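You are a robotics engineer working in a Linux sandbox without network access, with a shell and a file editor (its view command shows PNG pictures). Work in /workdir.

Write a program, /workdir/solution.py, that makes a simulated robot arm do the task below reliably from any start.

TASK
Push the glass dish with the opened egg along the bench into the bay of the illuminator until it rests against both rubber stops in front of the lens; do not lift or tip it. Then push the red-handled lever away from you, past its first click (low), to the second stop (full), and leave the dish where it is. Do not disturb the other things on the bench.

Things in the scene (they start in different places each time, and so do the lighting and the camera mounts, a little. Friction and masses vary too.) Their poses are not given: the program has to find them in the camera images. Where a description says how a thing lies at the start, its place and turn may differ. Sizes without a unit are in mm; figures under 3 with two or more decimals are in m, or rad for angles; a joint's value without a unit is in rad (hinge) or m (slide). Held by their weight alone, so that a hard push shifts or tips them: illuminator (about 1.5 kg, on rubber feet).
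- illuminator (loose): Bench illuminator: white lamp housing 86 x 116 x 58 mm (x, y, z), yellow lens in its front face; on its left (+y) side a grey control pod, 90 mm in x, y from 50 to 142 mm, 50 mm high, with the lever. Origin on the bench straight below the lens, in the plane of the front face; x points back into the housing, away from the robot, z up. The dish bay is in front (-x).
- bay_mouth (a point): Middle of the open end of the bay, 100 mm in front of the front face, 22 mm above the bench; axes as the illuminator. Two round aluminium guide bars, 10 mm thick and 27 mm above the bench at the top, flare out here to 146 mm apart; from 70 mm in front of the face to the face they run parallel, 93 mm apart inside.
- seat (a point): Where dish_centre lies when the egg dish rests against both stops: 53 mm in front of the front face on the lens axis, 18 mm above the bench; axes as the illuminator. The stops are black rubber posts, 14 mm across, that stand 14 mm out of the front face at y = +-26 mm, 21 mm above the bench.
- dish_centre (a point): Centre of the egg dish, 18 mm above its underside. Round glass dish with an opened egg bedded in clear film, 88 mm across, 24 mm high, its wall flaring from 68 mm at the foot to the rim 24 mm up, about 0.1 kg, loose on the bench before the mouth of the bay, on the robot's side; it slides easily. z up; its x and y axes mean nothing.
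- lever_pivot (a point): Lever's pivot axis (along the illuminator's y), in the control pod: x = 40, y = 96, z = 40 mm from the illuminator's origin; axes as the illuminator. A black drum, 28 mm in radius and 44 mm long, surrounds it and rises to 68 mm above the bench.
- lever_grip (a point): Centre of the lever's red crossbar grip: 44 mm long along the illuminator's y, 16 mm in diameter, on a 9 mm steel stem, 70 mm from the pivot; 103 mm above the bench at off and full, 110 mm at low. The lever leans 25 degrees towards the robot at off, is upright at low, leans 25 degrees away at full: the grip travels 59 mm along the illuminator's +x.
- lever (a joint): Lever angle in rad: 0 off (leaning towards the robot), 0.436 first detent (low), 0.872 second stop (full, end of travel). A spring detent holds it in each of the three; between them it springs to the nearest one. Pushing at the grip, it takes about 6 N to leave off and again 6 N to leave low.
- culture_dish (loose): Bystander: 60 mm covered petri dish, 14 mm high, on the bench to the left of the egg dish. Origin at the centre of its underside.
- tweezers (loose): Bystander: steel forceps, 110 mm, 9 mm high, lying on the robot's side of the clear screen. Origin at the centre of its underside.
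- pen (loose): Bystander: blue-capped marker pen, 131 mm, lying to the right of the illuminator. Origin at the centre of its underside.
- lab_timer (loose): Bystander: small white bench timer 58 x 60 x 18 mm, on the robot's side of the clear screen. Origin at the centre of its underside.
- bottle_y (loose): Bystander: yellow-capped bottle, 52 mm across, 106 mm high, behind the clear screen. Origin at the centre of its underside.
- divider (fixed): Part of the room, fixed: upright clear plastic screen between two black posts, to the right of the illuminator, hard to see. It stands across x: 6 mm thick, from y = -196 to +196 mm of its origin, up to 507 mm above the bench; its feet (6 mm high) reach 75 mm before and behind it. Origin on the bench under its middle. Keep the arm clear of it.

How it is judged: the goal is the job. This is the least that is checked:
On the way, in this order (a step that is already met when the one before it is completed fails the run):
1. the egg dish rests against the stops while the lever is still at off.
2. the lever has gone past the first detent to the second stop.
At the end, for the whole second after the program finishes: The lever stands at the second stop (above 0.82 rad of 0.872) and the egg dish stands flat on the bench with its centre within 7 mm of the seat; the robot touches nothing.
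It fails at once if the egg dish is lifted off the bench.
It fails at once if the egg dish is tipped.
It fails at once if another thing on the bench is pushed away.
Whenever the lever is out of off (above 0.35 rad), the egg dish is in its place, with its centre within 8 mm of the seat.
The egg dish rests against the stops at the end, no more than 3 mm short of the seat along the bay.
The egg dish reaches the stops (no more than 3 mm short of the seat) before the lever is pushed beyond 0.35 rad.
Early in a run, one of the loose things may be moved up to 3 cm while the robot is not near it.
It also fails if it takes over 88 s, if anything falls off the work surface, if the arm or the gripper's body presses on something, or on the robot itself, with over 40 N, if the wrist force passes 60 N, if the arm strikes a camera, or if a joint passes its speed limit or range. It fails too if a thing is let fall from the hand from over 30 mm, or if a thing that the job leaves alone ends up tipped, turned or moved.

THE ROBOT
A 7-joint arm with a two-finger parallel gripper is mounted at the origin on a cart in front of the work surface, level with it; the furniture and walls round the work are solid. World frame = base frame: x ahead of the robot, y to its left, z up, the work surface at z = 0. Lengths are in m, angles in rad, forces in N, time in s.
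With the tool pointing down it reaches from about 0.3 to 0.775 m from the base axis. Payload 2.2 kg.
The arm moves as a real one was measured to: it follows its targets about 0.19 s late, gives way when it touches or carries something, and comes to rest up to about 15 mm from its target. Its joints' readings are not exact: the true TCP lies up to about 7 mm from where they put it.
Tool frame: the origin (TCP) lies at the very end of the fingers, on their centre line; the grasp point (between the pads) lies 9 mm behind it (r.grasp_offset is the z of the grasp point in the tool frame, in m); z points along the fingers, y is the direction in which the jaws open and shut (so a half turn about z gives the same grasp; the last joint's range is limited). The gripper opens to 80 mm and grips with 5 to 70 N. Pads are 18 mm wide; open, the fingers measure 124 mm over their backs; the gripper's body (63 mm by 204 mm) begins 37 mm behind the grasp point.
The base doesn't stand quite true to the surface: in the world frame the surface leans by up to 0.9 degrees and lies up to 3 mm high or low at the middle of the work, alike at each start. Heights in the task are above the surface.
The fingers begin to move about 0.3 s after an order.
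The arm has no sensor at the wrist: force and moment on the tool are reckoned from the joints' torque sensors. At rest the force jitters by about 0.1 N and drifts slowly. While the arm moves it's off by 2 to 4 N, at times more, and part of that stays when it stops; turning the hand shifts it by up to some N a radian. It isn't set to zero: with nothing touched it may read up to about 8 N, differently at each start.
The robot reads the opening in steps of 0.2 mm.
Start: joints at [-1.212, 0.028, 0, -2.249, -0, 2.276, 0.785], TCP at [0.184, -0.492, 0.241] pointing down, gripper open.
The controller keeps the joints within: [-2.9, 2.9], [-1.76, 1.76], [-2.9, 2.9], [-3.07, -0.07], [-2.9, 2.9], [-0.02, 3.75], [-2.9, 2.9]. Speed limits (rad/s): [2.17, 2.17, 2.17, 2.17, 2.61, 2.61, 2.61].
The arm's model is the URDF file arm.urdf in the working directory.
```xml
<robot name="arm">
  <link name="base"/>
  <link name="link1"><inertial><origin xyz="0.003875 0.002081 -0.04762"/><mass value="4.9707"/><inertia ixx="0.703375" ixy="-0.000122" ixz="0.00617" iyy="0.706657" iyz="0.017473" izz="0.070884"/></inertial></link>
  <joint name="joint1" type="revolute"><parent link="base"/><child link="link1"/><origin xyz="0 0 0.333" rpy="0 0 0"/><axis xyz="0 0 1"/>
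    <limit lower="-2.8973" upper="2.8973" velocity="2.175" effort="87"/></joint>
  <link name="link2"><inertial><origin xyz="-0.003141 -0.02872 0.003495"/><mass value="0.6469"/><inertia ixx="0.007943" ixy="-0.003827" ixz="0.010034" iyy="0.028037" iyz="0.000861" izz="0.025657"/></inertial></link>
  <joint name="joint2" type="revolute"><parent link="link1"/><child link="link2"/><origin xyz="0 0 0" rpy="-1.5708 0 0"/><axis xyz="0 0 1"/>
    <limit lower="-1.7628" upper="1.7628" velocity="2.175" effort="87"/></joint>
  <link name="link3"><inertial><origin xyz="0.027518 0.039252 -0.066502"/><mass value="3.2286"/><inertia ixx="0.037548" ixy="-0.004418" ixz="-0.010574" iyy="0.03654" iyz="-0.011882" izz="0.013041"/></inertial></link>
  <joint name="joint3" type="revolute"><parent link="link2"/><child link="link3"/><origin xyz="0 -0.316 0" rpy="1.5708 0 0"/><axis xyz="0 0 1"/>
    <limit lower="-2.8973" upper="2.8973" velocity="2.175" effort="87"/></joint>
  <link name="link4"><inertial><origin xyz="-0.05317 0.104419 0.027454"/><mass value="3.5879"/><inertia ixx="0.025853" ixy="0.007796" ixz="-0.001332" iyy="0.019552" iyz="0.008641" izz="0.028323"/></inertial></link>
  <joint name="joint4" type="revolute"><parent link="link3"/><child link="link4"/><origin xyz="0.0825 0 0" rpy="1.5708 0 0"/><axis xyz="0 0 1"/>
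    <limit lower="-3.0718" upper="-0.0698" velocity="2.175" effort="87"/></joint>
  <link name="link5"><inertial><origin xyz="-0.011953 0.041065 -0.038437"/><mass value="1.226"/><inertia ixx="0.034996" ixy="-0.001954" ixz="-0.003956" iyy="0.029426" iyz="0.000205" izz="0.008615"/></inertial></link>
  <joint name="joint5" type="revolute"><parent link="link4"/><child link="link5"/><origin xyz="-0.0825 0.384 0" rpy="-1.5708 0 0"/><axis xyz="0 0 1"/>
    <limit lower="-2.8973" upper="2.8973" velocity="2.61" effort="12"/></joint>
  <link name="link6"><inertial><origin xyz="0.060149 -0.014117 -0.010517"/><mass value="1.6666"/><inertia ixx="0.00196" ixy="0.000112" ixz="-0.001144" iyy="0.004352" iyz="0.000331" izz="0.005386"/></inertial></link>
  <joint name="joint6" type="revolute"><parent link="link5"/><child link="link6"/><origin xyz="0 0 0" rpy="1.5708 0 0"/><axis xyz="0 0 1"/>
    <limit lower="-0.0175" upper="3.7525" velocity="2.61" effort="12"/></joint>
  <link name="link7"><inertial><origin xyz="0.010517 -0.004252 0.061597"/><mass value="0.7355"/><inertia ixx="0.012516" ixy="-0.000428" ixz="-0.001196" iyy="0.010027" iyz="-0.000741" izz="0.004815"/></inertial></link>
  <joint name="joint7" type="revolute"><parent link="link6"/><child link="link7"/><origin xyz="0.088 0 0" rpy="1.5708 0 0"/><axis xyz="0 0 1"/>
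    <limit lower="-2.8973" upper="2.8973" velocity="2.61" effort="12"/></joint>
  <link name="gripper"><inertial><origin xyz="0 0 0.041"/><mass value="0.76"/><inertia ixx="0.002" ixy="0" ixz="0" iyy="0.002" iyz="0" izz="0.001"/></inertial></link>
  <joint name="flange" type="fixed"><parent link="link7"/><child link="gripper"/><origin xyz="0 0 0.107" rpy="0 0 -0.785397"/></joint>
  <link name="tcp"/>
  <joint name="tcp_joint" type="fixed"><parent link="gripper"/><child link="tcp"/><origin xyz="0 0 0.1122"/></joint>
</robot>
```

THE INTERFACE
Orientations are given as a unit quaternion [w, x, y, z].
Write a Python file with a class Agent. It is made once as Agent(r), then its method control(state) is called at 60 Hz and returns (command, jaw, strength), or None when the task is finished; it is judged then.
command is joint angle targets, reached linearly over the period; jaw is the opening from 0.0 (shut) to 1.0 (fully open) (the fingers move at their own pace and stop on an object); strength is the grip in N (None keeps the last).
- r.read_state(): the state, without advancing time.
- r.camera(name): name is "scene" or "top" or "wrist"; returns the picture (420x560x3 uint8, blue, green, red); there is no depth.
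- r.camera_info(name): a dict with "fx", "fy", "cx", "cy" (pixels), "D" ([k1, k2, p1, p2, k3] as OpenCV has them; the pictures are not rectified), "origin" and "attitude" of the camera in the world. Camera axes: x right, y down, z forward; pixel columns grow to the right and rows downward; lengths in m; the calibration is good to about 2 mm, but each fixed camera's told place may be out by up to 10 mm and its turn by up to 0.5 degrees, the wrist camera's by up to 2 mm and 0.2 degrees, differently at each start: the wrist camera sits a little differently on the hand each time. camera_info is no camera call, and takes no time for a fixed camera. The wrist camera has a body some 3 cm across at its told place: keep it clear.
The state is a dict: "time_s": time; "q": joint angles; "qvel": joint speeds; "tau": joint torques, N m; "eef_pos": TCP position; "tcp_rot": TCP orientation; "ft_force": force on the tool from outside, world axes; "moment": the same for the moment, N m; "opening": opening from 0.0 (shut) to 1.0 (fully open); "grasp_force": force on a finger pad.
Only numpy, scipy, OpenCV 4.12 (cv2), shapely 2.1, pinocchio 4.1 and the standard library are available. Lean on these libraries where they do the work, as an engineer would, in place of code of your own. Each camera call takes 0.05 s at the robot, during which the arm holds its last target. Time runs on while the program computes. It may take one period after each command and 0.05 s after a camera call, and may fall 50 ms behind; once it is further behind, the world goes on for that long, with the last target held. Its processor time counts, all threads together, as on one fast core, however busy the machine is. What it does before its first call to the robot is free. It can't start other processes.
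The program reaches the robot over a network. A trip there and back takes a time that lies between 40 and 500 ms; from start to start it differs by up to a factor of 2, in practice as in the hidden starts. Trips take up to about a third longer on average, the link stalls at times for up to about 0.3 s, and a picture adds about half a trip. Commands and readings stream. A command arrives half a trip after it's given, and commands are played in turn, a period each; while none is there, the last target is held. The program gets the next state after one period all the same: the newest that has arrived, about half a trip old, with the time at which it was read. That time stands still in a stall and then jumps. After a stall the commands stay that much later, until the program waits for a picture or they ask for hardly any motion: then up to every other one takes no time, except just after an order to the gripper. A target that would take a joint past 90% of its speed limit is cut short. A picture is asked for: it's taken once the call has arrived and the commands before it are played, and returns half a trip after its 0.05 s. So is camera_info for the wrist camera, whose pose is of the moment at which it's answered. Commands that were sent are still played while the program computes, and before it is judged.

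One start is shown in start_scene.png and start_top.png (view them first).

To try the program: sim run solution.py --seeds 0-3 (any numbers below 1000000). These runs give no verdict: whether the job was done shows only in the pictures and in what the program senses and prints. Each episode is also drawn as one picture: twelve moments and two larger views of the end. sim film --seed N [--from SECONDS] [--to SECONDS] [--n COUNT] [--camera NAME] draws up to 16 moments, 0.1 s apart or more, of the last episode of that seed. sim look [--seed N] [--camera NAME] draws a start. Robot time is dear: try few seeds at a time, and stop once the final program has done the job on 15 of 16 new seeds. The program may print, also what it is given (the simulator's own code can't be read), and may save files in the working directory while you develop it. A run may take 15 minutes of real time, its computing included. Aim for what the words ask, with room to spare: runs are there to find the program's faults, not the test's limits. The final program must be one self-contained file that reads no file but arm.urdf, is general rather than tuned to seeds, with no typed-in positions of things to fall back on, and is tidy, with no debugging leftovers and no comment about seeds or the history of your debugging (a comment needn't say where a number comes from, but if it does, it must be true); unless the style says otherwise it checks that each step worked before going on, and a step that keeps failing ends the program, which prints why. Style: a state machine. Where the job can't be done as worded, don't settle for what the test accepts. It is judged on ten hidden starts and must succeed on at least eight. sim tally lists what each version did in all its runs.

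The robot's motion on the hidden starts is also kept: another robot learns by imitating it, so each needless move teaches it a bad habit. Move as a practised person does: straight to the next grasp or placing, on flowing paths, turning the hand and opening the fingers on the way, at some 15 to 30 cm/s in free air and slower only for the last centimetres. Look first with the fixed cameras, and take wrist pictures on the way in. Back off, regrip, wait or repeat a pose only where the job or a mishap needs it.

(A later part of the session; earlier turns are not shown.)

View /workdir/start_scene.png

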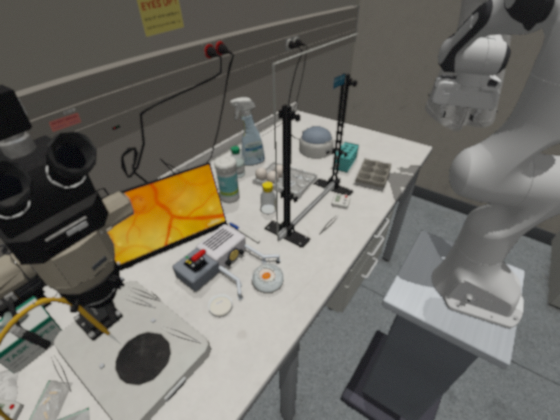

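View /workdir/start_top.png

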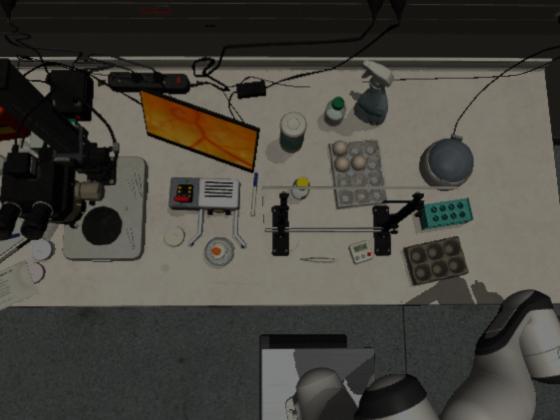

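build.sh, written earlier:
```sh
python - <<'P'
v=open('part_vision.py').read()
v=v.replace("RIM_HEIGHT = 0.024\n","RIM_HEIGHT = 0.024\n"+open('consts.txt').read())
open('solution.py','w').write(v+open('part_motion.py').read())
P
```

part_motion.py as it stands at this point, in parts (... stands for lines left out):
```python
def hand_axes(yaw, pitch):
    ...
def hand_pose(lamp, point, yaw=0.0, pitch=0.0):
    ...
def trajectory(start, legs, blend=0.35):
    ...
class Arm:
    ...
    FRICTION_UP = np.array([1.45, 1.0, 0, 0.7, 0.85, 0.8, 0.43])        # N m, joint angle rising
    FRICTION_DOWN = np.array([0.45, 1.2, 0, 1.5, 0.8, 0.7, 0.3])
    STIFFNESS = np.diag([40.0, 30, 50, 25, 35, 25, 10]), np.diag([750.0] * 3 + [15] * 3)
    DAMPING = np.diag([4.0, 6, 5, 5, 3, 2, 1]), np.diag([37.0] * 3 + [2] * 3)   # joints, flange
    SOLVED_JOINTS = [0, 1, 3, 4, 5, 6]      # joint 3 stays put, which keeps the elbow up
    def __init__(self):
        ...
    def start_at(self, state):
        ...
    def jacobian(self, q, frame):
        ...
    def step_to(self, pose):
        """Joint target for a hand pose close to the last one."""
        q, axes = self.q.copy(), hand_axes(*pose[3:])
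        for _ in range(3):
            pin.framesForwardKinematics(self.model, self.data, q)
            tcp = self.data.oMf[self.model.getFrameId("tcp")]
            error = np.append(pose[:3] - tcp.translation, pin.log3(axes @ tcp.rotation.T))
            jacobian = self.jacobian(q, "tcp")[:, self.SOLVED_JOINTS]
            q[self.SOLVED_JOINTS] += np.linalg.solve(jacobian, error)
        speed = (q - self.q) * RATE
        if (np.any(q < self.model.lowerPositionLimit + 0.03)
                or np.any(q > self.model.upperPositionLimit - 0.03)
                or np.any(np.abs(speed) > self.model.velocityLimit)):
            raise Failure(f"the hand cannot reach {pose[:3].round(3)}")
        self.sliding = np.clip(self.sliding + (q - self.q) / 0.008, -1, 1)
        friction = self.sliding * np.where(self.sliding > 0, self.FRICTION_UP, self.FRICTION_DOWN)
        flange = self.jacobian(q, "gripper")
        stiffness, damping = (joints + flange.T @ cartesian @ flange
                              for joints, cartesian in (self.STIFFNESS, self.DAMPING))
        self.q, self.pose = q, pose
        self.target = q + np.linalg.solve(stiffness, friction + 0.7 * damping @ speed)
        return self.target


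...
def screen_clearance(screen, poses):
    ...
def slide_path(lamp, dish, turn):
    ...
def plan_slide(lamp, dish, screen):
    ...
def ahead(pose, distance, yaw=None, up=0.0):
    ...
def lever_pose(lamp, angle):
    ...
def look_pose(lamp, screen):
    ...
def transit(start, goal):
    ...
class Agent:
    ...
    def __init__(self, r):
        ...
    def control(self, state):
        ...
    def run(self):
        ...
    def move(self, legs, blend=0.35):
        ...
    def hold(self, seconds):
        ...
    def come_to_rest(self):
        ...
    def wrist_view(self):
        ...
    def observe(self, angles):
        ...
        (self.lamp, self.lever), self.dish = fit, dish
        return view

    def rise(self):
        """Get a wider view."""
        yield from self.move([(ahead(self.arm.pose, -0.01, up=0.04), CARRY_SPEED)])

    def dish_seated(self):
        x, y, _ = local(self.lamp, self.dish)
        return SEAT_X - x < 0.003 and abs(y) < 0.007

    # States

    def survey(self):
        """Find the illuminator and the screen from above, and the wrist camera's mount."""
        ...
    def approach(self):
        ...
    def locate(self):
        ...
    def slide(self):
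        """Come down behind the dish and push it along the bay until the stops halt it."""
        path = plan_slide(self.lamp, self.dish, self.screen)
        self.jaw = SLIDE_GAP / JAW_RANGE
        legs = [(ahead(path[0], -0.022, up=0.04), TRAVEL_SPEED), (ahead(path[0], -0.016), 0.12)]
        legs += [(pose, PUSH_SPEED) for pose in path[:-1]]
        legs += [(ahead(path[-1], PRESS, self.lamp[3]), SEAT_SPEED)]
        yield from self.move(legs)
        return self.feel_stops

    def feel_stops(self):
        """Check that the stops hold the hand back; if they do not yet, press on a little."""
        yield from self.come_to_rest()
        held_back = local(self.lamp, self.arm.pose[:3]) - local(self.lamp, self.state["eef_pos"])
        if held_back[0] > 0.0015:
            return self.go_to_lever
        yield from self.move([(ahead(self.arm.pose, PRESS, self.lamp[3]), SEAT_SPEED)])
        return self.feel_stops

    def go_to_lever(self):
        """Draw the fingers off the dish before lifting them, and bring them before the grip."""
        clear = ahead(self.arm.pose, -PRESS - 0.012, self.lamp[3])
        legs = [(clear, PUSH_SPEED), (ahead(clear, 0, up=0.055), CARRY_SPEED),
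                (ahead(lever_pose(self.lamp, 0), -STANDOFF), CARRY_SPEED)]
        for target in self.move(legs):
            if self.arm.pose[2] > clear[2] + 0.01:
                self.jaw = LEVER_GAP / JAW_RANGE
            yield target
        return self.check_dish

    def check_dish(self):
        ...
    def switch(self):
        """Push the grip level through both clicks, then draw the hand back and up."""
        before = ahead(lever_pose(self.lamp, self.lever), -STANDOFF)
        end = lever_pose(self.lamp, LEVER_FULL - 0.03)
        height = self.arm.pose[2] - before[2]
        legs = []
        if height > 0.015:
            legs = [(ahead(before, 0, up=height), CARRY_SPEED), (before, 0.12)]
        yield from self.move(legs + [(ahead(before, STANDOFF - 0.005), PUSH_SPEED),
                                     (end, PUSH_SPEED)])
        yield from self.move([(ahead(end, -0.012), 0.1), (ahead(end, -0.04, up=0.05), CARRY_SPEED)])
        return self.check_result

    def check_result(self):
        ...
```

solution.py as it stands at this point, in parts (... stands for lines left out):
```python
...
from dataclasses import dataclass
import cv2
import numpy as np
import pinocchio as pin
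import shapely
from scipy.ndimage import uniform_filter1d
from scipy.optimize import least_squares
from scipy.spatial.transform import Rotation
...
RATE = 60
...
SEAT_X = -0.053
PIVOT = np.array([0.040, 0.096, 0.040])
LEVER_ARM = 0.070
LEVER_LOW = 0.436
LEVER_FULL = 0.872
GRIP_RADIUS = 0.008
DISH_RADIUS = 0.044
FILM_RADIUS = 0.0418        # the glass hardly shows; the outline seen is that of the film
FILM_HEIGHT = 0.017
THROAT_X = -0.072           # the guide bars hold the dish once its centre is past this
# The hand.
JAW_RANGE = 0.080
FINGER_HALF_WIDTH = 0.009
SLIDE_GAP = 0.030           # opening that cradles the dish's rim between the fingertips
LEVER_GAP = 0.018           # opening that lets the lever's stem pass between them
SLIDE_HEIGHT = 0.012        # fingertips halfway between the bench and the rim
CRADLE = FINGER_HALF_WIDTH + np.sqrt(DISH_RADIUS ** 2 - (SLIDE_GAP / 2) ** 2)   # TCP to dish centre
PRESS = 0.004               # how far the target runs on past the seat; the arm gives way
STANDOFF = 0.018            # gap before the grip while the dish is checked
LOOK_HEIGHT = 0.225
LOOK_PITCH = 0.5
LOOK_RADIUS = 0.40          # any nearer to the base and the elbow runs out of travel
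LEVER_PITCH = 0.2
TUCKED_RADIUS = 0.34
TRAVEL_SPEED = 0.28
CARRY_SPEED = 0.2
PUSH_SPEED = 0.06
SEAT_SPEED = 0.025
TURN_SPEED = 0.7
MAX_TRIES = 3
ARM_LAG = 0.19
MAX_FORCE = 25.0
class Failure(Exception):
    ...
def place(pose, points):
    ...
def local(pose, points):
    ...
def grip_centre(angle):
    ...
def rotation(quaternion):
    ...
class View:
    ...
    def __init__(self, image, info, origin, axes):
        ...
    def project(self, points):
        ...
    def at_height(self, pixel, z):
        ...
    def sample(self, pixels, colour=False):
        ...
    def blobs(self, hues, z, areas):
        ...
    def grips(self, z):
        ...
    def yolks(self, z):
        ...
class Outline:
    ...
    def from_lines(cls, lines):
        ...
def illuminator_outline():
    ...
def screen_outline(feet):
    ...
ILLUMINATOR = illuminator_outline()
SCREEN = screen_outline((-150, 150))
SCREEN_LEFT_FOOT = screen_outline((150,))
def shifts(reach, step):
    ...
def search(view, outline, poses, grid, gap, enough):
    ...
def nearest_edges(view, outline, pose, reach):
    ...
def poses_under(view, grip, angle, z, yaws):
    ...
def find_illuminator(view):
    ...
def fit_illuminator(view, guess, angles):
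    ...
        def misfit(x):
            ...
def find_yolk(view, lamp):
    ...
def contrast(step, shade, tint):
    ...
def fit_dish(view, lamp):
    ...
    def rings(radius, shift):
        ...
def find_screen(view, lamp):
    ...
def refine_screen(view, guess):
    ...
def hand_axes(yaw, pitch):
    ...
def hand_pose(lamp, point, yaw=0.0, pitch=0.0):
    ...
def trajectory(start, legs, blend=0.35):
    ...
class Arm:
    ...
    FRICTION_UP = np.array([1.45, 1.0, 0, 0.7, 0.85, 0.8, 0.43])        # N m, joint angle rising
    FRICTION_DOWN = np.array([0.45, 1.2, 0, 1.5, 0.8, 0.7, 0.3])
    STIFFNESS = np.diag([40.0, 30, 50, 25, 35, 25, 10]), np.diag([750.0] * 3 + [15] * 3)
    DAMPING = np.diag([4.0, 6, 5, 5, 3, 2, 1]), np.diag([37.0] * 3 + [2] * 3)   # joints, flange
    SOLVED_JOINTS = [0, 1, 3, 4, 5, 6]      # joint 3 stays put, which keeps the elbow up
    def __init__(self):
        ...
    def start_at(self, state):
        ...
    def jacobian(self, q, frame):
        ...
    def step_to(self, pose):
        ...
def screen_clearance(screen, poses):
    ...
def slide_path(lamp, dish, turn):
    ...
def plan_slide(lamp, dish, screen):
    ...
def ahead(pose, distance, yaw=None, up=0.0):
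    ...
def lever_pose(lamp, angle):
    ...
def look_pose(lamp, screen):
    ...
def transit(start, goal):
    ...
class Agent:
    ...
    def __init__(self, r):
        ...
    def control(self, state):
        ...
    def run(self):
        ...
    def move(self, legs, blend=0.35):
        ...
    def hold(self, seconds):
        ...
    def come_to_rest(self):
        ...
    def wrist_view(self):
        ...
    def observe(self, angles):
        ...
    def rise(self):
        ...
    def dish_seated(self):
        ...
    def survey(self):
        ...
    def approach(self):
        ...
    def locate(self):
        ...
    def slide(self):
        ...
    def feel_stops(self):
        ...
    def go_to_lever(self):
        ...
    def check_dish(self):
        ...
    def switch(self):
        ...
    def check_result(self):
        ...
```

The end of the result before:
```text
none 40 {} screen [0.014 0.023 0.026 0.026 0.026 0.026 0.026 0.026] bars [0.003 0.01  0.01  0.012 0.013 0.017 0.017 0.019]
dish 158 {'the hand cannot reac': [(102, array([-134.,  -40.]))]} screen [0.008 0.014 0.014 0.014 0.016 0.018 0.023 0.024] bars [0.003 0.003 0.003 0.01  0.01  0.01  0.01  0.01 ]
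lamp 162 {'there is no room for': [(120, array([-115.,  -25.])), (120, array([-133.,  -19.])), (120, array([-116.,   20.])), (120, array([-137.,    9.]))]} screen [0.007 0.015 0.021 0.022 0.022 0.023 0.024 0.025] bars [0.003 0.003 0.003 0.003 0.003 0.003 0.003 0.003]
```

```bash
cd /workdir; python - <<'E'
s=open('part_motion.py').read()
s=s.replace("ahead(end, -0.04, up=0.05)","ahead(end, -0.06, up=0.04)")
s=s.replace('''    def dish_seated(self):
        x, y, _ = local(self.lamp, self.dish)
        return SEAT_X - x < 0.003 and abs(y) < 0.007''','''    def dish_seated(self):
        x, y, _ = local(self.lamp, self.dish)
        return SEAT_X - x < 0.003 and np.hypot(SEAT_X - x, y) < 0.007''')
s=s.replace('''        yield from self.move(legs)
        return self.feel_stops''','''        yield from self.move(legs)
        self.tries["feel_stops"] = 0
        return self.feel_stops''')
s=s.replace("ahead(self.arm.pose, PRESS, self.lamp[3]), SEAT_SPEED","ahead(self.arm.pose, 0.004, self.lamp[3]), SEAT_SPEED").replace("-PRESS - 0.012","-PRESS - 0.011")
s=s.replace("lowerPositionLimit + 0.03","lowerPositionLimit + 0.02").replace("upperPositionLimit - 0.03","upperPositionLimit - 0.02")
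open('part_motion.py','w').write(s)
s=open('consts.txt').read()
s=s.replace("PRESS = 0.004 ","PRESS = 0.0055")
open('consts.txt','w').write(s)
E
sh build.sh; cat dbg.py - > fault.py <<'E'
_D=Agent
class Agent(_D):
    def slide(s):
        global PRESS
        if s.tries['slide']==1:
            PRESS=-.005
            yield from super().slide(); PRESS=.0055
            yield from s.come_to_rest()
            return s.go_to_lever
        return (yield from super().slide())
    def switch(s):
        global LEVER_FULL
        if s.tries['switch']==1: LEVER_FULL=.5
        n=yield from super().switch(); LEVER_FULL=.872
        return n
E
sim run fault.py --seeds 122
```

```text
seed 122: ran (25.37 s, 0.31 s of it while the program computed)
  peaks (forces smoothed over 0.04 s; joint_speed as a share of its limit): {'wrist_N': 9.1, 'joint_speed': 0.42}
  printed:
    5.2 lamp [0.5121 0.3039 0.0034 0.3977] lever -0.007 dish [-0.1176 -0.001   0.017 ]
    rest [-0.1078 -0.0005  0.0128] held [-0.0006  0.0005 -0.0008]
    11.1 lamp [0.5144 0.3014 0.0034 0.4014] lever 0.004 dish [-0.0571  0.0029  0.017 ]
    rest [-0.1019  0.0009  0.0118] held [0.0041 0.0008 0.0002]
    16.4 lamp [0.5142 0.3015 0.0031 0.4011] lever 0.001 dish [-0.0531  0.0006  0.017 ]
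    19.6 lamp [0.5138 0.3011 0.0039 0.3982] lever 0.435 dish [-0.0502  0.001   0.017 ]
    23.2 lamp [0.5138 0.3006 0.0038 0.4014] lever 0.864 dish [-0.0527  0.0007  0.017 ]
    Done: the dish rests against the stops and the lever is at full.
    top [0.5001 0.2988 0.     0.384 ] [-0.1226  0.0019  0.028 ] delay 0.5567
    log 21597 {'survey': 1, 'approach': 1, 'locate': 1, 'slide': 2, 'feel_stops': 1, 'go_to_lever': 2, 'check_dish': 2, 'switch': 2, 'check_result': 2} screen [ 0.4886 -0.0447  0.      0.    ]
seed 122 drawn, picture: /workdir/pics/film_24_122.png
1 run
```

View /workdir/pics/film_24_122.png

```bash
cd /workdir; cat solution.py; awk 'length>100' solution.py
```

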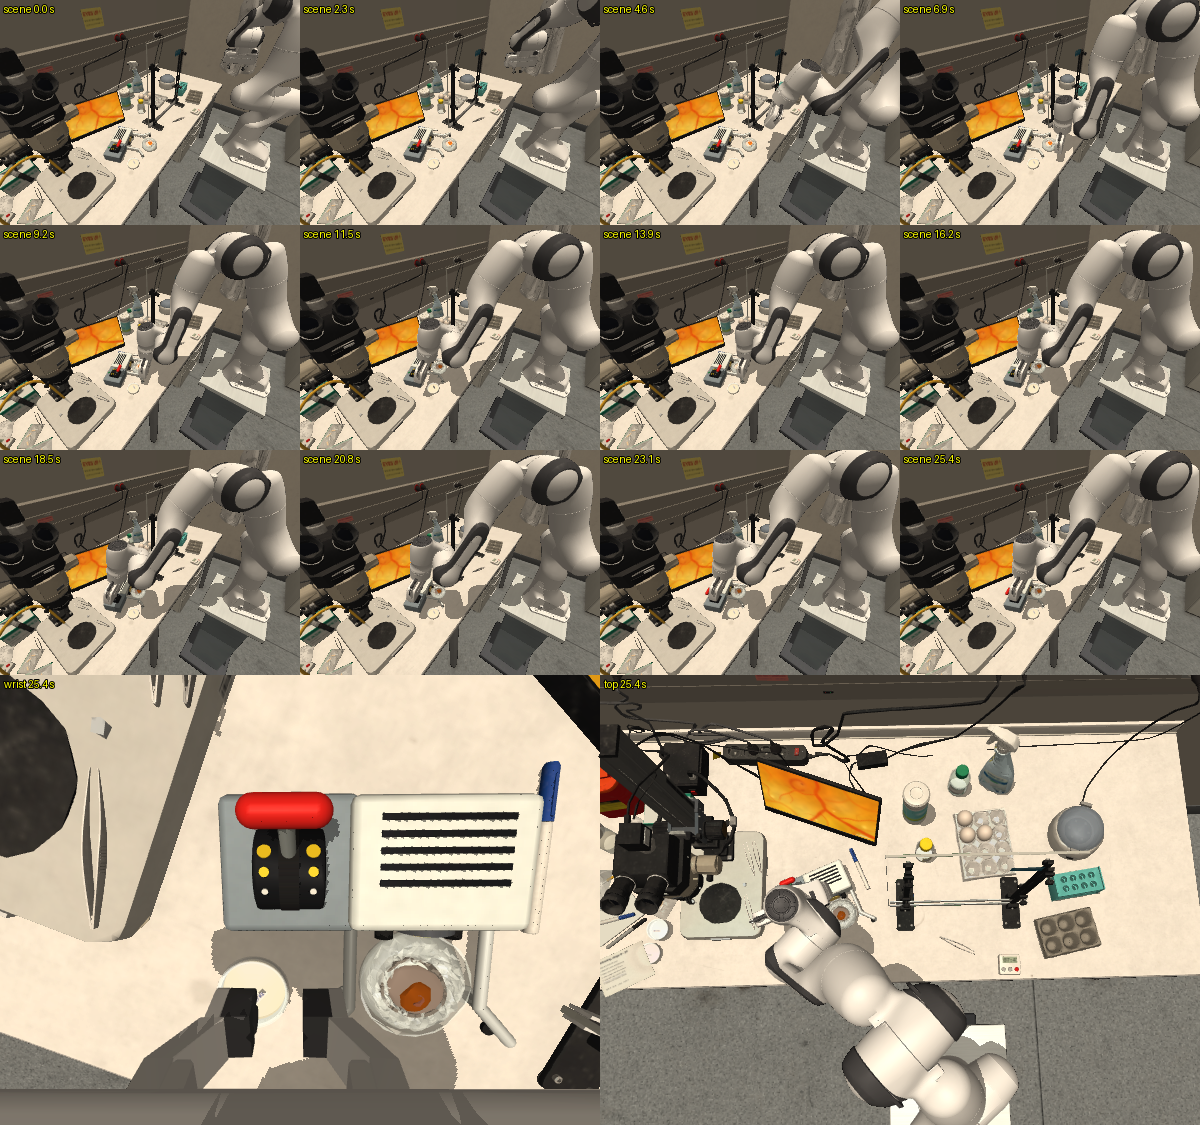

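```text
"""Slide the egg dish into the illuminator's bay, then push the lever to full.

States: survey -> approach -> locate -> slide -> feel_stops -> go_to_lever -> check_dish
-> switch -> check_result.  A failed check goes back to the step that it checks.

Lengths are in m and angles in rad.  A "pose" of a thing on the bench is (x, y, z, yaw);
a hand pose is (x, y, z, yaw, pitch), with pitch > 0 swinging the fingertips forward.
"""
from dataclasses import dataclass

import cv2
import numpy as np
import pinocchio as pin
import shapely
from scipy.ndimage import uniform_filter1d
from scipy.optimize import least_squares
from scipy.spatial.transform import Rotation

cv2.setNumThreads(1)

RATE = 60

# The illuminator, in its own frame.
SEAT_X = -0.053
PIVOT = np.array([0.040, 0.096, 0.040])
LEVER_ARM = 0.070
LEVER_LOW = 0.436
LEVER_FULL = 0.872
GRIP_RADIUS = 0.008

DISH_RADIUS = 0.044
FILM_RADIUS = 0.0418        # the glass hardly shows; the outline seen is that of the film
FILM_HEIGHT = 0.017
THROAT_X = -0.072           # the guide bars hold the dish once its centre is past this

# The hand.
JAW_RANGE = 0.080
FINGER_HALF_WIDTH = 0.009
SLIDE_GAP = 0.030           # opening that cradles the dish's rim between the fingertips
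LEVER_GAP = 0.018           # opening that lets the lever's stem pass between them
SLIDE_HEIGHT = 0.012        # fingertips halfway between the bench and the rim
CRADLE = FINGER_HALF_WIDTH + np.sqrt(DISH_RADIUS ** 2 - (SLIDE_GAP / 2) ** 2)   # TCP to dish centre
PRESS = 0.0055              # how far the target runs on past the seat; the arm gives way
STANDOFF = 0.018            # gap before the grip while the dish is checked
LOOK_HEIGHT = 0.225
LOOK_PITCH = 0.5
LOOK_RADIUS = 0.40          # any nearer to the base and the elbow runs out of travel
LEVER_PITCH = 0.2
TUCKED_RADIUS = 0.34

TRAVEL_SPEED = 0.28
CARRY_SPEED = 0.2
PUSH_SPEED = 0.06
SEAT_SPEED = 0.025
TURN_SPEED = 0.7
MAX_TRIES = 3
ARM_LAG = 0.19
MAX_FORCE = 25.0


class Failure(Exception):
    """The job cannot go on; the message says why."""


def place(pose, points):
    """World coordinates of points given in the frame of a pose."""
    c, s = np.cos(pose[3]), np.sin(pose[3])
    return np.asarray(points) @ np.array([[c, s, 0], [-s, c, 0], [0, 0, 1]]) + pose[:3]


def local(pose, points):
    """Coordinates of world points in the frame of a pose."""
    return place(np.array([0, 0, 0, -pose[3]]), np.asarray(points) - pose[:3])


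def grip_centre(angle):
    """Centre of the lever's grip in the illuminator's frame."""
    lean = angle - LEVER_LOW
    return PIVOT + LEVER_ARM * np.array([np.sin(lean), 0, np.cos(lean)])


def rotation(quaternion):
    return Rotation.from_quat(quaternion, scalar_first=True).as_matrix()


# ---------------------------------------------------------------- vision

class View:
    """A picture with the calibration and the world pose of its camera."""

    def __init__(self, image, info, origin, axes):
        self.origin, self.axes = origin, axes
        self.focal = np.array([info["fx"], info["fy"]])
        self.centre = np.array([info["cx"], info["cy"]])
        matrix = np.array([[info["fx"], 0, info["cx"]], [0, info["fy"], info["cy"]], [0, 0, 1]])
        image = cv2.undistort(image, matrix, np.asarray(info["D"], float))
        self.hsv = cv2.cvtColor(image, cv2.COLOR_BGR2HSV)
        # Differences of logarithms do not depend on how brightly the scene is lit.
        self.colour = np.log(cv2.GaussianBlur(image.astype(np.float32), (0, 0), 0.6) + 20)
        self.grey = cv2.transform(self.colour, np.full((1, 3), 1 / 3))

    def project(self, points):
        p = (points - self.origin) @ self.axes
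        return p[..., :2] / p[..., 2:] * self.focal + self.centre

    def at_height(self, pixel, z):
        """The world point at height z that is seen at a pixel."""
        ray = self.axes @ np.append((pixel - self.centre) / self.focal, 1)
        return self.origin + ray * (z - self.origin[2]) / ray[2]

    def sample(self, pixels, colour=False):
        """Log brightness (or log colour) at a 2-D array of pixels; NaN outside the picture."""
        return cv2.remap(self.colour if colour else self.grey, pixels.astype(np.float32), None,
                         cv2.INTER_LINEAR, borderValue=(np.nan,) * 3)

    def blobs(self, hues, z, areas):
        """Centres, taken at height z, of vivid patches with hue and area (m^2) in given ranges."""
        hue, saturation, value = cv2.split(self.hsv)
        in_range = (hue.astype(np.int16) - hues[0]) % 180 <= hues[1] - hues[0]
        mask = (in_range & (saturation > 105) & (value > 30)).astype(np.uint8)
        _, _, stats, pixels = cv2.connectedComponentsWithStats(mask)
        found = []
        for count, pixel in zip(stats[1:, cv2.CC_STAT_AREA], pixels[1:]):
            if count >= 12:
                point = self.at_height(pixel, z)
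                depth = (point - self.origin) @ self.axes[:, 2]
                if areas[0] < count * depth ** 2 / self.focal.prod() < areas[1]:
                    found.append(point)
        return found

    def grips(self, z):
        return self.blobs((-8, 5), z + 0.105, (3.5e-4, 16e-4))

    def yolks(self, z):
        return self.blobs((4, 24), z + 0.028, (2.5e-4, 12e-4))


@dataclass
class Outline:
    """Points on the edges of a thing's dark parts, with normals from dark to bright."""
    points: np.ndarray
    normals: np.ndarray

    @classmethod
    def from_lines(cls, lines):
        """Lines are (start, end, normal, number of points), in mm."""
        points = np.vstack([np.linspace(a, b, n) for a, b, _, n in lines]) / 1000
        normals = np.vstack([np.tile(normal, (n, 1)) for _, _, normal, n in lines])
        return cls(points, normals.astype(float))


def illuminator_outline():
    """The five vent slots on the housing's top and the sides of the two stops."""
    lines = []
    for side in (-1, 1):
        for x in (32, 42, 52, 62, 72):
            edge = x + 2 * side
            lines.append(((edge, -34, 58), (edge, 34, 58), (side, 0, 0), 4))
            lines.append(((x - 0.5, 40 * side, 58), (x + 0.5, 40 * side, 58), (0, side, 0), 2))
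        lines.append(((-11, 33 * side, 21), (-5, 33 * side, 21), (0, side, 0), 4))
        lines.append(((-12, 19 * side, 21), (-10, 19 * side, 21), (0, -side, 0), 2))
    return Outline.from_lines(lines)


def screen_outline(feet):
    """The near halves of the screen's black feet, which stand at the given y (mm)."""
    lines = []
    for y in feet:
        lines.append(((-75, y - 17, 6), (-75, y + 17, 6), (-1, 0, 0), 6))
        for side in (-1, 1):
            lines.append(((-67, y + 25 * side, 6), (-25, y + 25 * side, 6), (0, side, 0), 5))
    return Outline.from_lines(lines)


ILLUMINATOR = illuminator_outline()
SCREEN = screen_outline((-150, 150))
SCREEN_LEFT_FOOT = screen_outline((150,))


def shifts(reach, step):
    """Horizontal shifts on a square grid, as an array (n, 1, 3)."""
    x, y = np.meshgrid(*[np.arange(-reach, reach + step / 2, step)] * 2)
    return np.stack([x.ravel(), y.ravel(), np.zeros(x.size)], axis=1)[:, None]


def search(view, outline, poses, grid, gap, enough):
    """Best (score, pose) over shifts of the poses; the score is 1 if every edge shows.

    An edge shows fully if log brightness rises by `enough` from `gap` inside to `gap` outside.
    """
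    best = (-np.inf, None)
    for pose in poses:
        dark, bright = (
            view.sample(view.project(place(pose, outline.points + d * outline.normals) + grid))
            for d in (-gap, gap))
        scores = np.nan_to_num(np.clip((bright - dark) / enough, -1, 1)).mean(axis=1)
        i = scores.argmax()
        if scores[i] > best[0]:
            best = (scores[i], pose + np.append(grid[i, 0], 0))
    return best


def nearest_edges(view, outline, pose, reach):
    """Find the outline's edges within `reach` pixels: (pixels, image normals, which were seen)."""
    pixels = view.project(place(pose, outline.points))
    normals = view.project(place(pose, outline.points + 1e-3 * outline.normals)) - pixels
    normals /= np.linalg.norm(normals, axis=1, keepdims=True)
    steps = np.arange(-reach, reach + 0.01, 0.25)
    profile = np.exp(view.sample(pixels[:, None] + steps[:, None] * normals[:, None]))
    rise = np.nan_to_num(np.diff(profile, axis=1) / profile.mean(axis=1, keepdims=True))
    weight = np.maximum(rise - 0.5 * rise.max(axis=1, keepdims=True), 0) + 1e-12
    offset = weight @ (steps[1:] - 0.125) / weight.sum(axis=1)
    return pixels + offset[:, None] * normals, normals, rise.max(axis=1) > 0.03


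def poses_under(view, grip, angle, z, yaws):
    """Illuminator poses at height z that put the grip, at this lever angle, where it is seen."""
    centre = grip_centre(angle)
    seen = view.at_height(view.project(grip), z + centre[2])
    return [np.append(seen - place(np.array([0, 0, 0, yaw]), centre), yaw) for yaw in yaws]


def find_illuminator(view):
    """Rough pose of the illuminator, lever at off, anywhere in an overhead view; or None."""
    poses = [pose for grip in view.grips(0)
             for pose in poses_under(view, grip, 0, 0, np.radians(np.arange(-60, 61, 2)))]
    score, pose = search(view, ILLUMINATOR, poses, shifts(0.004, 0.002), 0.0025, 0.25)
    return pose if score > 0.4 else None


def fit_illuminator(view, guess, angles):
    """(pose, lever angle) from a wrist view, trying the lever at the given angles; or None."""
    yaws = guess[3] + np.radians(np.arange(-20, 21, 2))
    best = (0.5, None, None, None)
    for grip in view.grips(guess[2]):
        for angle in angles:
            score, pose = search(view, ILLUMINATOR, poses_under(view, grip, angle, guess[2], yaws),
                                 shifts(0.006, 0.0015), 0.002, 0.5)
            if score > best[0]:
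                best = (score, pose, angle, view.project(grip))
    _, pose, angle, grip_pixel = best
    if pose is None:
        return None
    x = np.append(pose, angle)
    reach = 0.003 * view.focal[0] / (view.origin[2] - pose[2] - 0.058)
    for _ in range(3):
        pixels, normals, seen = nearest_edges(view, ILLUMINATOR, x[:4], reach)

        def misfit(x):
            edges = ((view.project(place(x[:4], ILLUMINATOR.points)) - pixels) * normals).sum(1)
            grip = view.project(place(x[:4], grip_centre(x[4]))) - grip_pixel
            return np.concatenate([edges[seen], grip])

        x = least_squares(misfit, x, loss="soft_l1", f_scale=0.5, x_scale=[1, 1, 1, 10, 10],
                          max_nfev=10).x
    return x[:4], x[4]


def find_yolk(view, lamp):
    """The yolk in or before the bay of the illuminator at pose `lamp`; or None."""
    mouth = place(lamp, [-0.11, 0, FILM_HEIGHT])
    near = [p for p in view.yolks(lamp[2])
            if np.linalg.norm(p - mouth) < 0.12 and local(lamp, p)[0] < -0.03]
    return min(near, key=lambda p: np.linalg.norm(p - mouth), default=None)


def contrast(step, shade, tint):
    """How plainly (0 to 1) two log colours differ, given scales for brightness and for tint."""
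    step = np.nan_to_num(step)
    mean = step.mean(axis=-1, keepdims=True)
    return np.tanh(np.hypot(mean[..., 0] / shade, np.linalg.norm(step - mean, axis=-1) / tint))


def fit_dish(view, lamp):
    """Centre of the dish from a wrist view; or None.  The yolk lies off centre."""
    centre = find_yolk(view, lamp)
    if centre is None:
        return None
    centre[2] = lamp[2] + FILM_HEIGHT
    around = np.linspace(0, 2 * np.pi, 90, endpoint=False)
    spokes = np.stack([np.cos(around), np.sin(around), 0 * around], axis=1)

    def rings(radius, shift):
        return view.sample(view.project(centre + radius * spokes + shift), colour=True)

    # The outline has the film's tint inside only; that tells it from the dish's shadow.
    film = np.nanmedian(rings(0.031, shifts(0.001, 0.001)), axis=(0, 1))
    grid = shifts(0.012, 0.0015)
    inner, outer = rings(FILM_RADIUS - 0.002, grid), rings(FILM_RADIUS + 0.002, grid)
    scores = (contrast(inner - outer, 0.15, 0.05) / 2 + contrast(outer - film, 0.6, 0.06)
              - contrast(inner - film, 0.6, 0.06)).mean(axis=1)
    if scores.max() < 0.2:
        return None
    centre = centre + grid[scores.argmax(), 0]

    # The outline is not quite round, so average over the edge found on each spoke.
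    offsets = np.arange(-0.004, 0.0041, 0.0005)
    for _ in range(2):
        profile = rings(FILM_RADIUS + offsets[:, None, None], 0)
        edges = contrast(profile[2:] - profile[:-2], 0.1, 0.03) ** 3 + 1e-9
        found = offsets[1:-1] @ edges / edges.sum(axis=0)
        shift = least_squares(lambda d: spokes[:, :2] @ d - found, np.zeros(2),
                              loss="soft_l1", f_scale=0.001).x
        centre = centre + np.append(shift, 0)
    return centre


def find_screen(view, lamp):
    """Pose of the clear screen, to the right of the illuminator, in an overhead view; or None."""
    guess = np.array([lamp[0], lamp[1] - 0.35, 0, 0])
    _, pose = search(view, SCREEN, [guess], shifts(0.24, 0.006), 0.005, 0.6)
    score, pose = search(view, SCREEN, [pose], shifts(0.006, 0.001), 0.003, 0.6)
    return pose if score > 0.6 else None


def refine_screen(view, guess):
    """The screen's pose from its left foot in a wrist view, if that is in sight."""
    score, pose = search(view, SCREEN_LEFT_FOOT, [guess], shifts(0.03, 0.0015), 0.002, 0.6)
    return pose if score > 0.75 else guess


# ---------------------------------------------------------------- motion

def hand_axes(yaw, pitch):
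    """Tool orientation: fingers down, the wrist camera on the side that `yaw` points to."""
    return Rotation.from_euler("ZYX", [yaw, -pitch, np.pi]).as_matrix()


def hand_pose(lamp, point, yaw=0.0, pitch=0.0):
    """World hand pose from one given in the illuminator's frame."""
    return np.append(place(lamp, point), [lamp[3] + yaw, pitch])


def trajectory(start, legs, blend=0.35):
    """Hand poses, one per period, along straight legs (pose, speed) with rounded corners."""
    poses = np.array([start] + [pose for pose, _ in legs])
    steps = np.diff(poses, axis=0)
    durations = np.maximum(np.linalg.norm(steps[:, :3], axis=1) / [speed for _, speed in legs],
                           np.abs(steps[:, 3:]).max(axis=1) / TURN_SPEED)
    times = np.append(0, np.cumsum(durations + 1e-6))
    clock = np.arange(-0.75 * blend, times[-1] + 0.75 * blend + 1 / RATE, 1 / RATE)
    path = np.stack([np.interp(clock, times, column) for column in poses.T], axis=1)
    for window in (blend, blend / 2):
        path = uniform_filter1d(path, int(window * RATE) | 1, axis=0, mode="nearest")
    return path


class Arm:
    """Turns hand poses into joint targets that allow for the arm's friction and most of its lag."""

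    FRICTION_UP = np.array([1.45, 1.0, 0, 0.7, 0.85, 0.8, 0.43])        # N m, joint angle rising
    FRICTION_DOWN = np.array([0.45, 1.2, 0, 1.5, 0.8, 0.7, 0.3])
    STIFFNESS = np.diag([40.0, 30, 50, 25, 35, 25, 10]), np.diag([750.0] * 3 + [15] * 3)
    DAMPING = np.diag([4.0, 6, 5, 5, 3, 2, 1]), np.diag([37.0] * 3 + [2] * 3)   # joints, flange
    SOLVED_JOINTS = [0, 1, 3, 4, 5, 6]      # joint 3 stays put, which keeps the elbow up

    def __init__(self):
        self.model = pin.buildModelFromUrdf("arm.urdf")
        self.data = self.model.createData()
        self.q = self.pose = self.target = None
        self.sliding = np.zeros(7)          # each joint's last direction, from -1 to 1

    def start_at(self, state):
        axes = rotation(state["tcp_rot"])
        self.q = self.target = np.array(state["q"])
        self.pose = np.append(state["eef_pos"], [np.arctan2(axes[1, 0], axes[0, 0]), 0])

    def jacobian(self, q, frame):
        return pin.computeFrameJacobian(self.model, self.data, q, self.model.getFrameId(frame),
                                        pin.LOCAL_WORLD_ALIGNED)

    def step_to(self, pose):
        """Joint target for a hand pose close to the last one."""
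        q, axes = self.q.copy(), hand_axes(*pose[3:])
        for _ in range(3):
            pin.framesForwardKinematics(self.model, self.data, q)
            tcp = self.data.oMf[self.model.getFrameId("tcp")]
            error = np.append(pose[:3] - tcp.translation, pin.log3(axes @ tcp.rotation.T))
            jacobian = self.jacobian(q, "tcp")[:, self.SOLVED_JOINTS]
            q[self.SOLVED_JOINTS] += np.linalg.solve(jacobian, error)
        speed = (q - self.q) * RATE
        if (np.any(q < self.model.lowerPositionLimit + 0.02)
                or np.any(q > self.model.upperPositionLimit - 0.02)
                or np.any(np.abs(speed) > self.model.velocityLimit)):
            raise Failure(f"the hand cannot reach {pose[:3].round(3)}")
        self.sliding = np.clip(self.sliding + (q - self.q) / 0.008, -1, 1)
        friction = self.sliding * np.where(self.sliding > 0, self.FRICTION_UP, self.FRICTION_DOWN)
        flange = self.jacobian(q, "gripper")
        stiffness, damping = (joints + flange.T @ cartesian @ flange
                              for joints, cartesian in (self.STIFFNESS, self.DAMPING))
        self.q, self.pose = q, pose
        self.target = q + np.linalg.solve(stiffness, friction + 0.7 * damping @ speed)
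        return self.target


# ---------------------------------------------------------------- planning

def screen_clearance(screen, poses):
    """Least horizontal distance from the gripper's body and camera, at these poses, to the screen."""
    pane, posts = shapely.box(-0.004, -0.196, 0.004, 0.196), shapely.box(-0.022, -0.168, 0.03, 0.168)
    hand = shapely.box(-0.0315, -0.102, 0.0315, 0.102) | shapely.box(0, -0.025, 0.095, 0.025)
    corners = shapely.get_coordinates(shapely.force_3d(hand), include_z=True)
    hands = shapely.polygons([local(screen, place(pose[:4], corners))[:, :2] for pose in poses])
    return shapely.distance(hands, pane | posts).min()


def slide_path(lamp, dish, turn):
    """Hand poses that steer the dish, cradled by both fingertips, from `dish` to the seat.

    The hand is turned by `turn` from the bay's axis as far as the cradle allows: a little in
    the open, fully once the guide bars hold the dish.
    """
    start = local(lamp, dish)[:2]
    seat = np.array([SEAT_X, 0])
    if start[0] < THROAT_X - 0.01:
        u = np.linspace(0, 1, 12)[:, None]
        bend = np.array([THROAT_X + 0.3 * (start[0] - THROAT_X), 0])
        centres = (1 - u) ** 2 * start + 2 * u * (1 - u) * bend + u ** 2 * [THROAT_X, 0]
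        centres = np.vstack([centres, np.linspace(centres[-1], seat, 5)[1:]])
        dx, dy = np.gradient(centres, axis=0).T
        courses = np.arctan2(dy, dx)
    else:
        centres = np.linspace([min(start[0], SEAT_X - 0.003), 0], seat, 5)
        courses = np.zeros(5)
    slack = np.interp(centres[:, 0], [THROAT_X - 0.025, THROAT_X], np.radians([17, 30]))
    yaws = np.clip(turn, courses - slack, courses + slack)
    tips = centres - CRADLE * np.stack([np.cos(yaws), np.sin(yaws)], axis=1)
    return [hand_pose(lamp, [*tip, SLIDE_HEIGHT], yaw) for tip, yaw in zip(tips, yaws)]


def plan_slide(lamp, dish, screen):
    """The slide with the least turn of the hand that keeps its body well clear of the screen."""
    options = []
    for turn in np.radians(np.arange(0, -27, -2)):
        path = slide_path(lamp, dish, turn)
        options.append((screen_clearance(screen, path), path))
        if options[-1][0] > 0.025:
            break
    clearance, path = max(options, key=lambda option: option[0])
    if clearance < 0.006:
        raise Failure("there is no room for the hand between the bay and the screen")
    return path


def ahead(pose, distance, yaw=None, up=0.0):
    """A hand pose moved along its own heading, or along `yaw`, and upward."""
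    yaw = pose[3] if yaw is None else yaw
    return pose + [distance * np.cos(yaw), distance * np.sin(yaw), up, 0, 0]


def lever_pose(lamp, angle):
    """Hand pose with the fingertips' front faces on the grip at this lever angle."""
    grip_in_tool = [FINGER_HALF_WIDTH + GRIP_RADIUS, 0, -0.011]
    tip = grip_centre(angle) - hand_axes(0, LEVER_PITCH) @ grip_in_tool
    return hand_pose(lamp, tip, pitch=LEVER_PITCH)


def look_pose(lamp, screen):
    """Hand pose above and behind the dish from which the wrist camera sees dish and lever."""
    for extra in sorted(np.arange(-0.12, 0.07, 0.005), key=abs):
        pose = hand_pose(lamp, [-0.19 - extra, 0.01, LOOK_HEIGHT], pitch=LOOK_PITCH + 2.6 * extra)
        if np.hypot(*pose[:2]) > LOOK_RADIUS and pose[0] < screen[0] - 0.125:
            return pose
    raise Failure("there is no place for the hand to look at the bay from")


def transit(start, goal):
    """Legs that swing the hand round close to the base, on the robot's side of the screen."""
    height = start[2] + 0.025
    controls = np.array([start[:3], [TUCKED_RADIUS + 0.02, start[1] / 2, height],
                         [TUCKED_RADIUS - 0.03, goal[1] / 2, height], goal[:3]])
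    legs = []
    for u in np.linspace(0, 1, 25)[1:]:
        weights = np.array([(1 - u) ** 3, 3 * u * (1 - u) ** 2, 3 * u ** 2 * (1 - u), u ** 3])
        yaw = start[3] + (goal[3] - start[3]) * u
        pitch = np.interp(u, [0.62, 1], [start[4], goal[4]])
        legs.append((np.append(weights @ controls, [yaw, pitch]), TRAVEL_SPEED))
    return legs


# ---------------------------------------------------------------- state machine

class Agent:
    """Each state is a generator that yields joint targets and returns the next state."""

    def __init__(self, r):
        self.r = r
        self.arm = Arm()
        self.state = None
        self.jaw = 1.0
        self.mount = self.wrist_info = self.delay = None
        self.lamp = self.dish = self.screen = self.lever = None
        self.tries = {}
        self.program = self.run()

    def control(self, state):
        self.state = state
        target = next(self.program, None)
        return None if target is None else (target, self.jaw, None)

    def run(self):
        self.arm.start_at(self.state)
        step = self.survey
        try:
            while step is not None:
                name = step.__name__
                self.tries[name] = self.tries.get(name, 0) + 1
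                if self.tries[name] > MAX_TRIES:
                    raise Failure(f"step '{name}' did not work in {MAX_TRIES} tries")
                step = yield from step()
            print("Done: the dish rests against the stops and the lever is at full.")
        except Failure as failure:
            print(f"Stopped: {failure}.")

    # Helpers

    def move(self, legs, blend=0.35):
        """Follow the legs; stop if the hand meets far more force than any step needs."""
        unloaded = np.array(self.state["ft_force"])
        for pose in trajectory(self.arm.pose, legs, blend):
            if np.linalg.norm(self.state["ft_force"] - unloaded) > MAX_FORCE:
                raise Failure("the hand has run into something")
            yield self.arm.step_to(pose)

    def hold(self, seconds):
        for _ in range(round(seconds * RATE)):
            yield self.arm.target

    def come_to_rest(self):
        """Hold until the readings, which arrive late, show the arm at rest."""
        end = self.state["time_s"] + self.delay
        while self.state["time_s"] < end or np.abs(self.state["qvel"]).max() > 0.015:
            if self.state["time_s"] > end + 2:
                raise Failure("the arm does not come to rest")
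            yield self.arm.target

    def wrist_view(self):
        """A wrist picture, taken once the lagging arm has caught up with its target."""
        yield from self.hold(0.25)
        image = self.r.camera("wrist")
        self.state = self.r.read_state()
        axes = rotation(self.state["tcp_rot"])
        offset, turn = self.mount
        return View(image, self.wrist_info, self.state["eef_pos"] + axes @ offset, axes @ turn)

    def observe(self, angles):
        """Measure the illuminator, its lever and the dish; return the view, or None if unclear."""
        view = yield from self.wrist_view()
        fit = fit_illuminator(view, self.lamp, angles)
        dish = None if fit is None else fit_dish(view, fit[0])
        if dish is None:
            return None
        (self.lamp, self.lever), self.dish = fit, dish
        return view

    def rise(self):
        """Get a wider view."""
        yield from self.move([(ahead(self.arm.pose, -0.01, up=0.04), CARRY_SPEED)])

    def dish_seated(self):
        x, y, _ = local(self.lamp, self.dish)
        return SEAT_X - x < 0.003 and np.hypot(SEAT_X - x, y) < 0.007

    # States

    def survey(self):
        """Find the illuminator and the screen from above, and the wrist camera's mount."""
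        info = self.r.camera_info("top")
        view = View(self.r.camera("top"), info, np.array(info["origin"]), rotation(info["attitude"]))
        self.lamp = find_illuminator(view)
        self.screen = None if self.lamp is None else find_screen(view, self.lamp)
        if self.screen is None:
            yield from self.hold(0.3)
            return self.survey
        asked = self.r.read_state()["time_s"]
        self.wrist_info = info = self.r.camera_info("wrist")
        state = self.r.read_state()
        self.delay = state["time_s"] - asked + ARM_LAG
        to_tool = rotation(state["tcp_rot"]).T
        self.mount = (to_tool @ (info["origin"] - state["eef_pos"]),
                      to_tool @ rotation(info["attitude"]))
        return self.approach

    def approach(self):
        """Swing over to the bay, closing the fingers on the way."""
        legs = transit(self.arm.pose, look_pose(self.lamp, self.screen))
        if screen_clearance(self.screen, [pose for pose, _ in legs]) < 0.01:
            raise Failure("the way to the bay is too close to the screen")
        self.jaw = SLIDE_GAP / JAW_RANGE
        yield from self.move(legs, blend=0.5)
        return self.locate

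    def locate(self):
        """Measure everything from close by; a thing may have been moved since the survey."""
        view = yield from self.observe([0])
        if view is None:
            yield from self.rise()
            return self.locate
        self.screen = refine_screen(view, self.screen)
        return self.slide

    def slide(self):
        """Come down behind the dish and push it along the bay until the stops halt it."""
        path = plan_slide(self.lamp, self.dish, self.screen)
        self.jaw = SLIDE_GAP / JAW_RANGE
        legs = [(ahead(path[0], -0.022, up=0.04), TRAVEL_SPEED), (ahead(path[0], -0.016), 0.12)]
        legs += [(pose, PUSH_SPEED) for pose in path[:-1]]
        legs += [(ahead(path[-1], PRESS, self.lamp[3]), SEAT_SPEED)]
        yield from self.move(legs)
        self.tries["feel_stops"] = 0
        return self.feel_stops

    def feel_stops(self):
        """Check that the stops hold the hand back; if they do not yet, press on a little."""
        yield from self.come_to_rest()
        held_back = local(self.lamp, self.arm.pose[:3]) - local(self.lamp, self.state["eef_pos"])
        if held_back[0] > 0.0015:
            return self.go_to_lever
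        yield from self.move([(ahead(self.arm.pose, 0.004, self.lamp[3]), SEAT_SPEED)])
        return self.feel_stops

    def go_to_lever(self):
        """Draw the fingers off the dish before lifting them, and bring them before the grip."""
        clear = ahead(self.arm.pose, -PRESS - 0.011, self.lamp[3])
        legs = [(clear, PUSH_SPEED), (ahead(clear, 0, up=0.055), CARRY_SPEED),
                (ahead(lever_pose(self.lamp, 0), -STANDOFF), CARRY_SPEED)]
        for target in self.move(legs):
            if self.arm.pose[2] > clear[2] + 0.01:
                self.jaw = LEVER_GAP / JAW_RANGE
            yield target
        return self.check_dish

    def check_dish(self):
        """The lever is only touched once the dish is seen at its seat."""
        if (yield from self.observe([0])) is None:
            yield from self.rise()
            return self.check_dish
        return self.switch if self.dish_seated() else self.slide

    def switch(self):
        """Push the grip level through both clicks, then draw the hand back and up."""
        before = ahead(lever_pose(self.lamp, self.lever), -STANDOFF)
        end = lever_pose(self.lamp, LEVER_FULL - 0.03)
        height = self.arm.pose[2] - before[2]
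        legs = []
        if height > 0.015:
            legs = [(ahead(before, 0, up=height), CARRY_SPEED), (before, 0.12)]
        yield from self.move(legs + [(ahead(before, STANDOFF - 0.005), PUSH_SPEED),
                                     (end, PUSH_SPEED)])
        yield from self.move([(ahead(end, -0.012), 0.1), (ahead(end, -0.06, up=0.04), CARRY_SPEED)])
        return self.check_result

    def check_result(self):
        """With the hand clear of everything, see that the lever is at full and the dish in place."""
        if (yield from self.observe([LEVER_FULL, LEVER_LOW, 0])) is None:
            yield from self.rise()
            return self.check_result
        if not self.dish_seated():
            raise Failure("the dish left its seat while the lever was pushed")
        return None if self.lever > LEVER_FULL - 0.07 else self.switch
    """Least horizontal distance from the gripper's body and camera, at these poses, to the screen."""
    pane, posts = shapely.box(-0.004, -0.196, 0.004, 0.196), shapely.box(-0.022, -0.168, 0.03, 0.168)
        view = View(self.r.camera("top"), info, np.array(info["origin"]), rotation(info["attitude"]))
        """With the hand clear of everything, see that the lever is at full and the dish in place."""
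```

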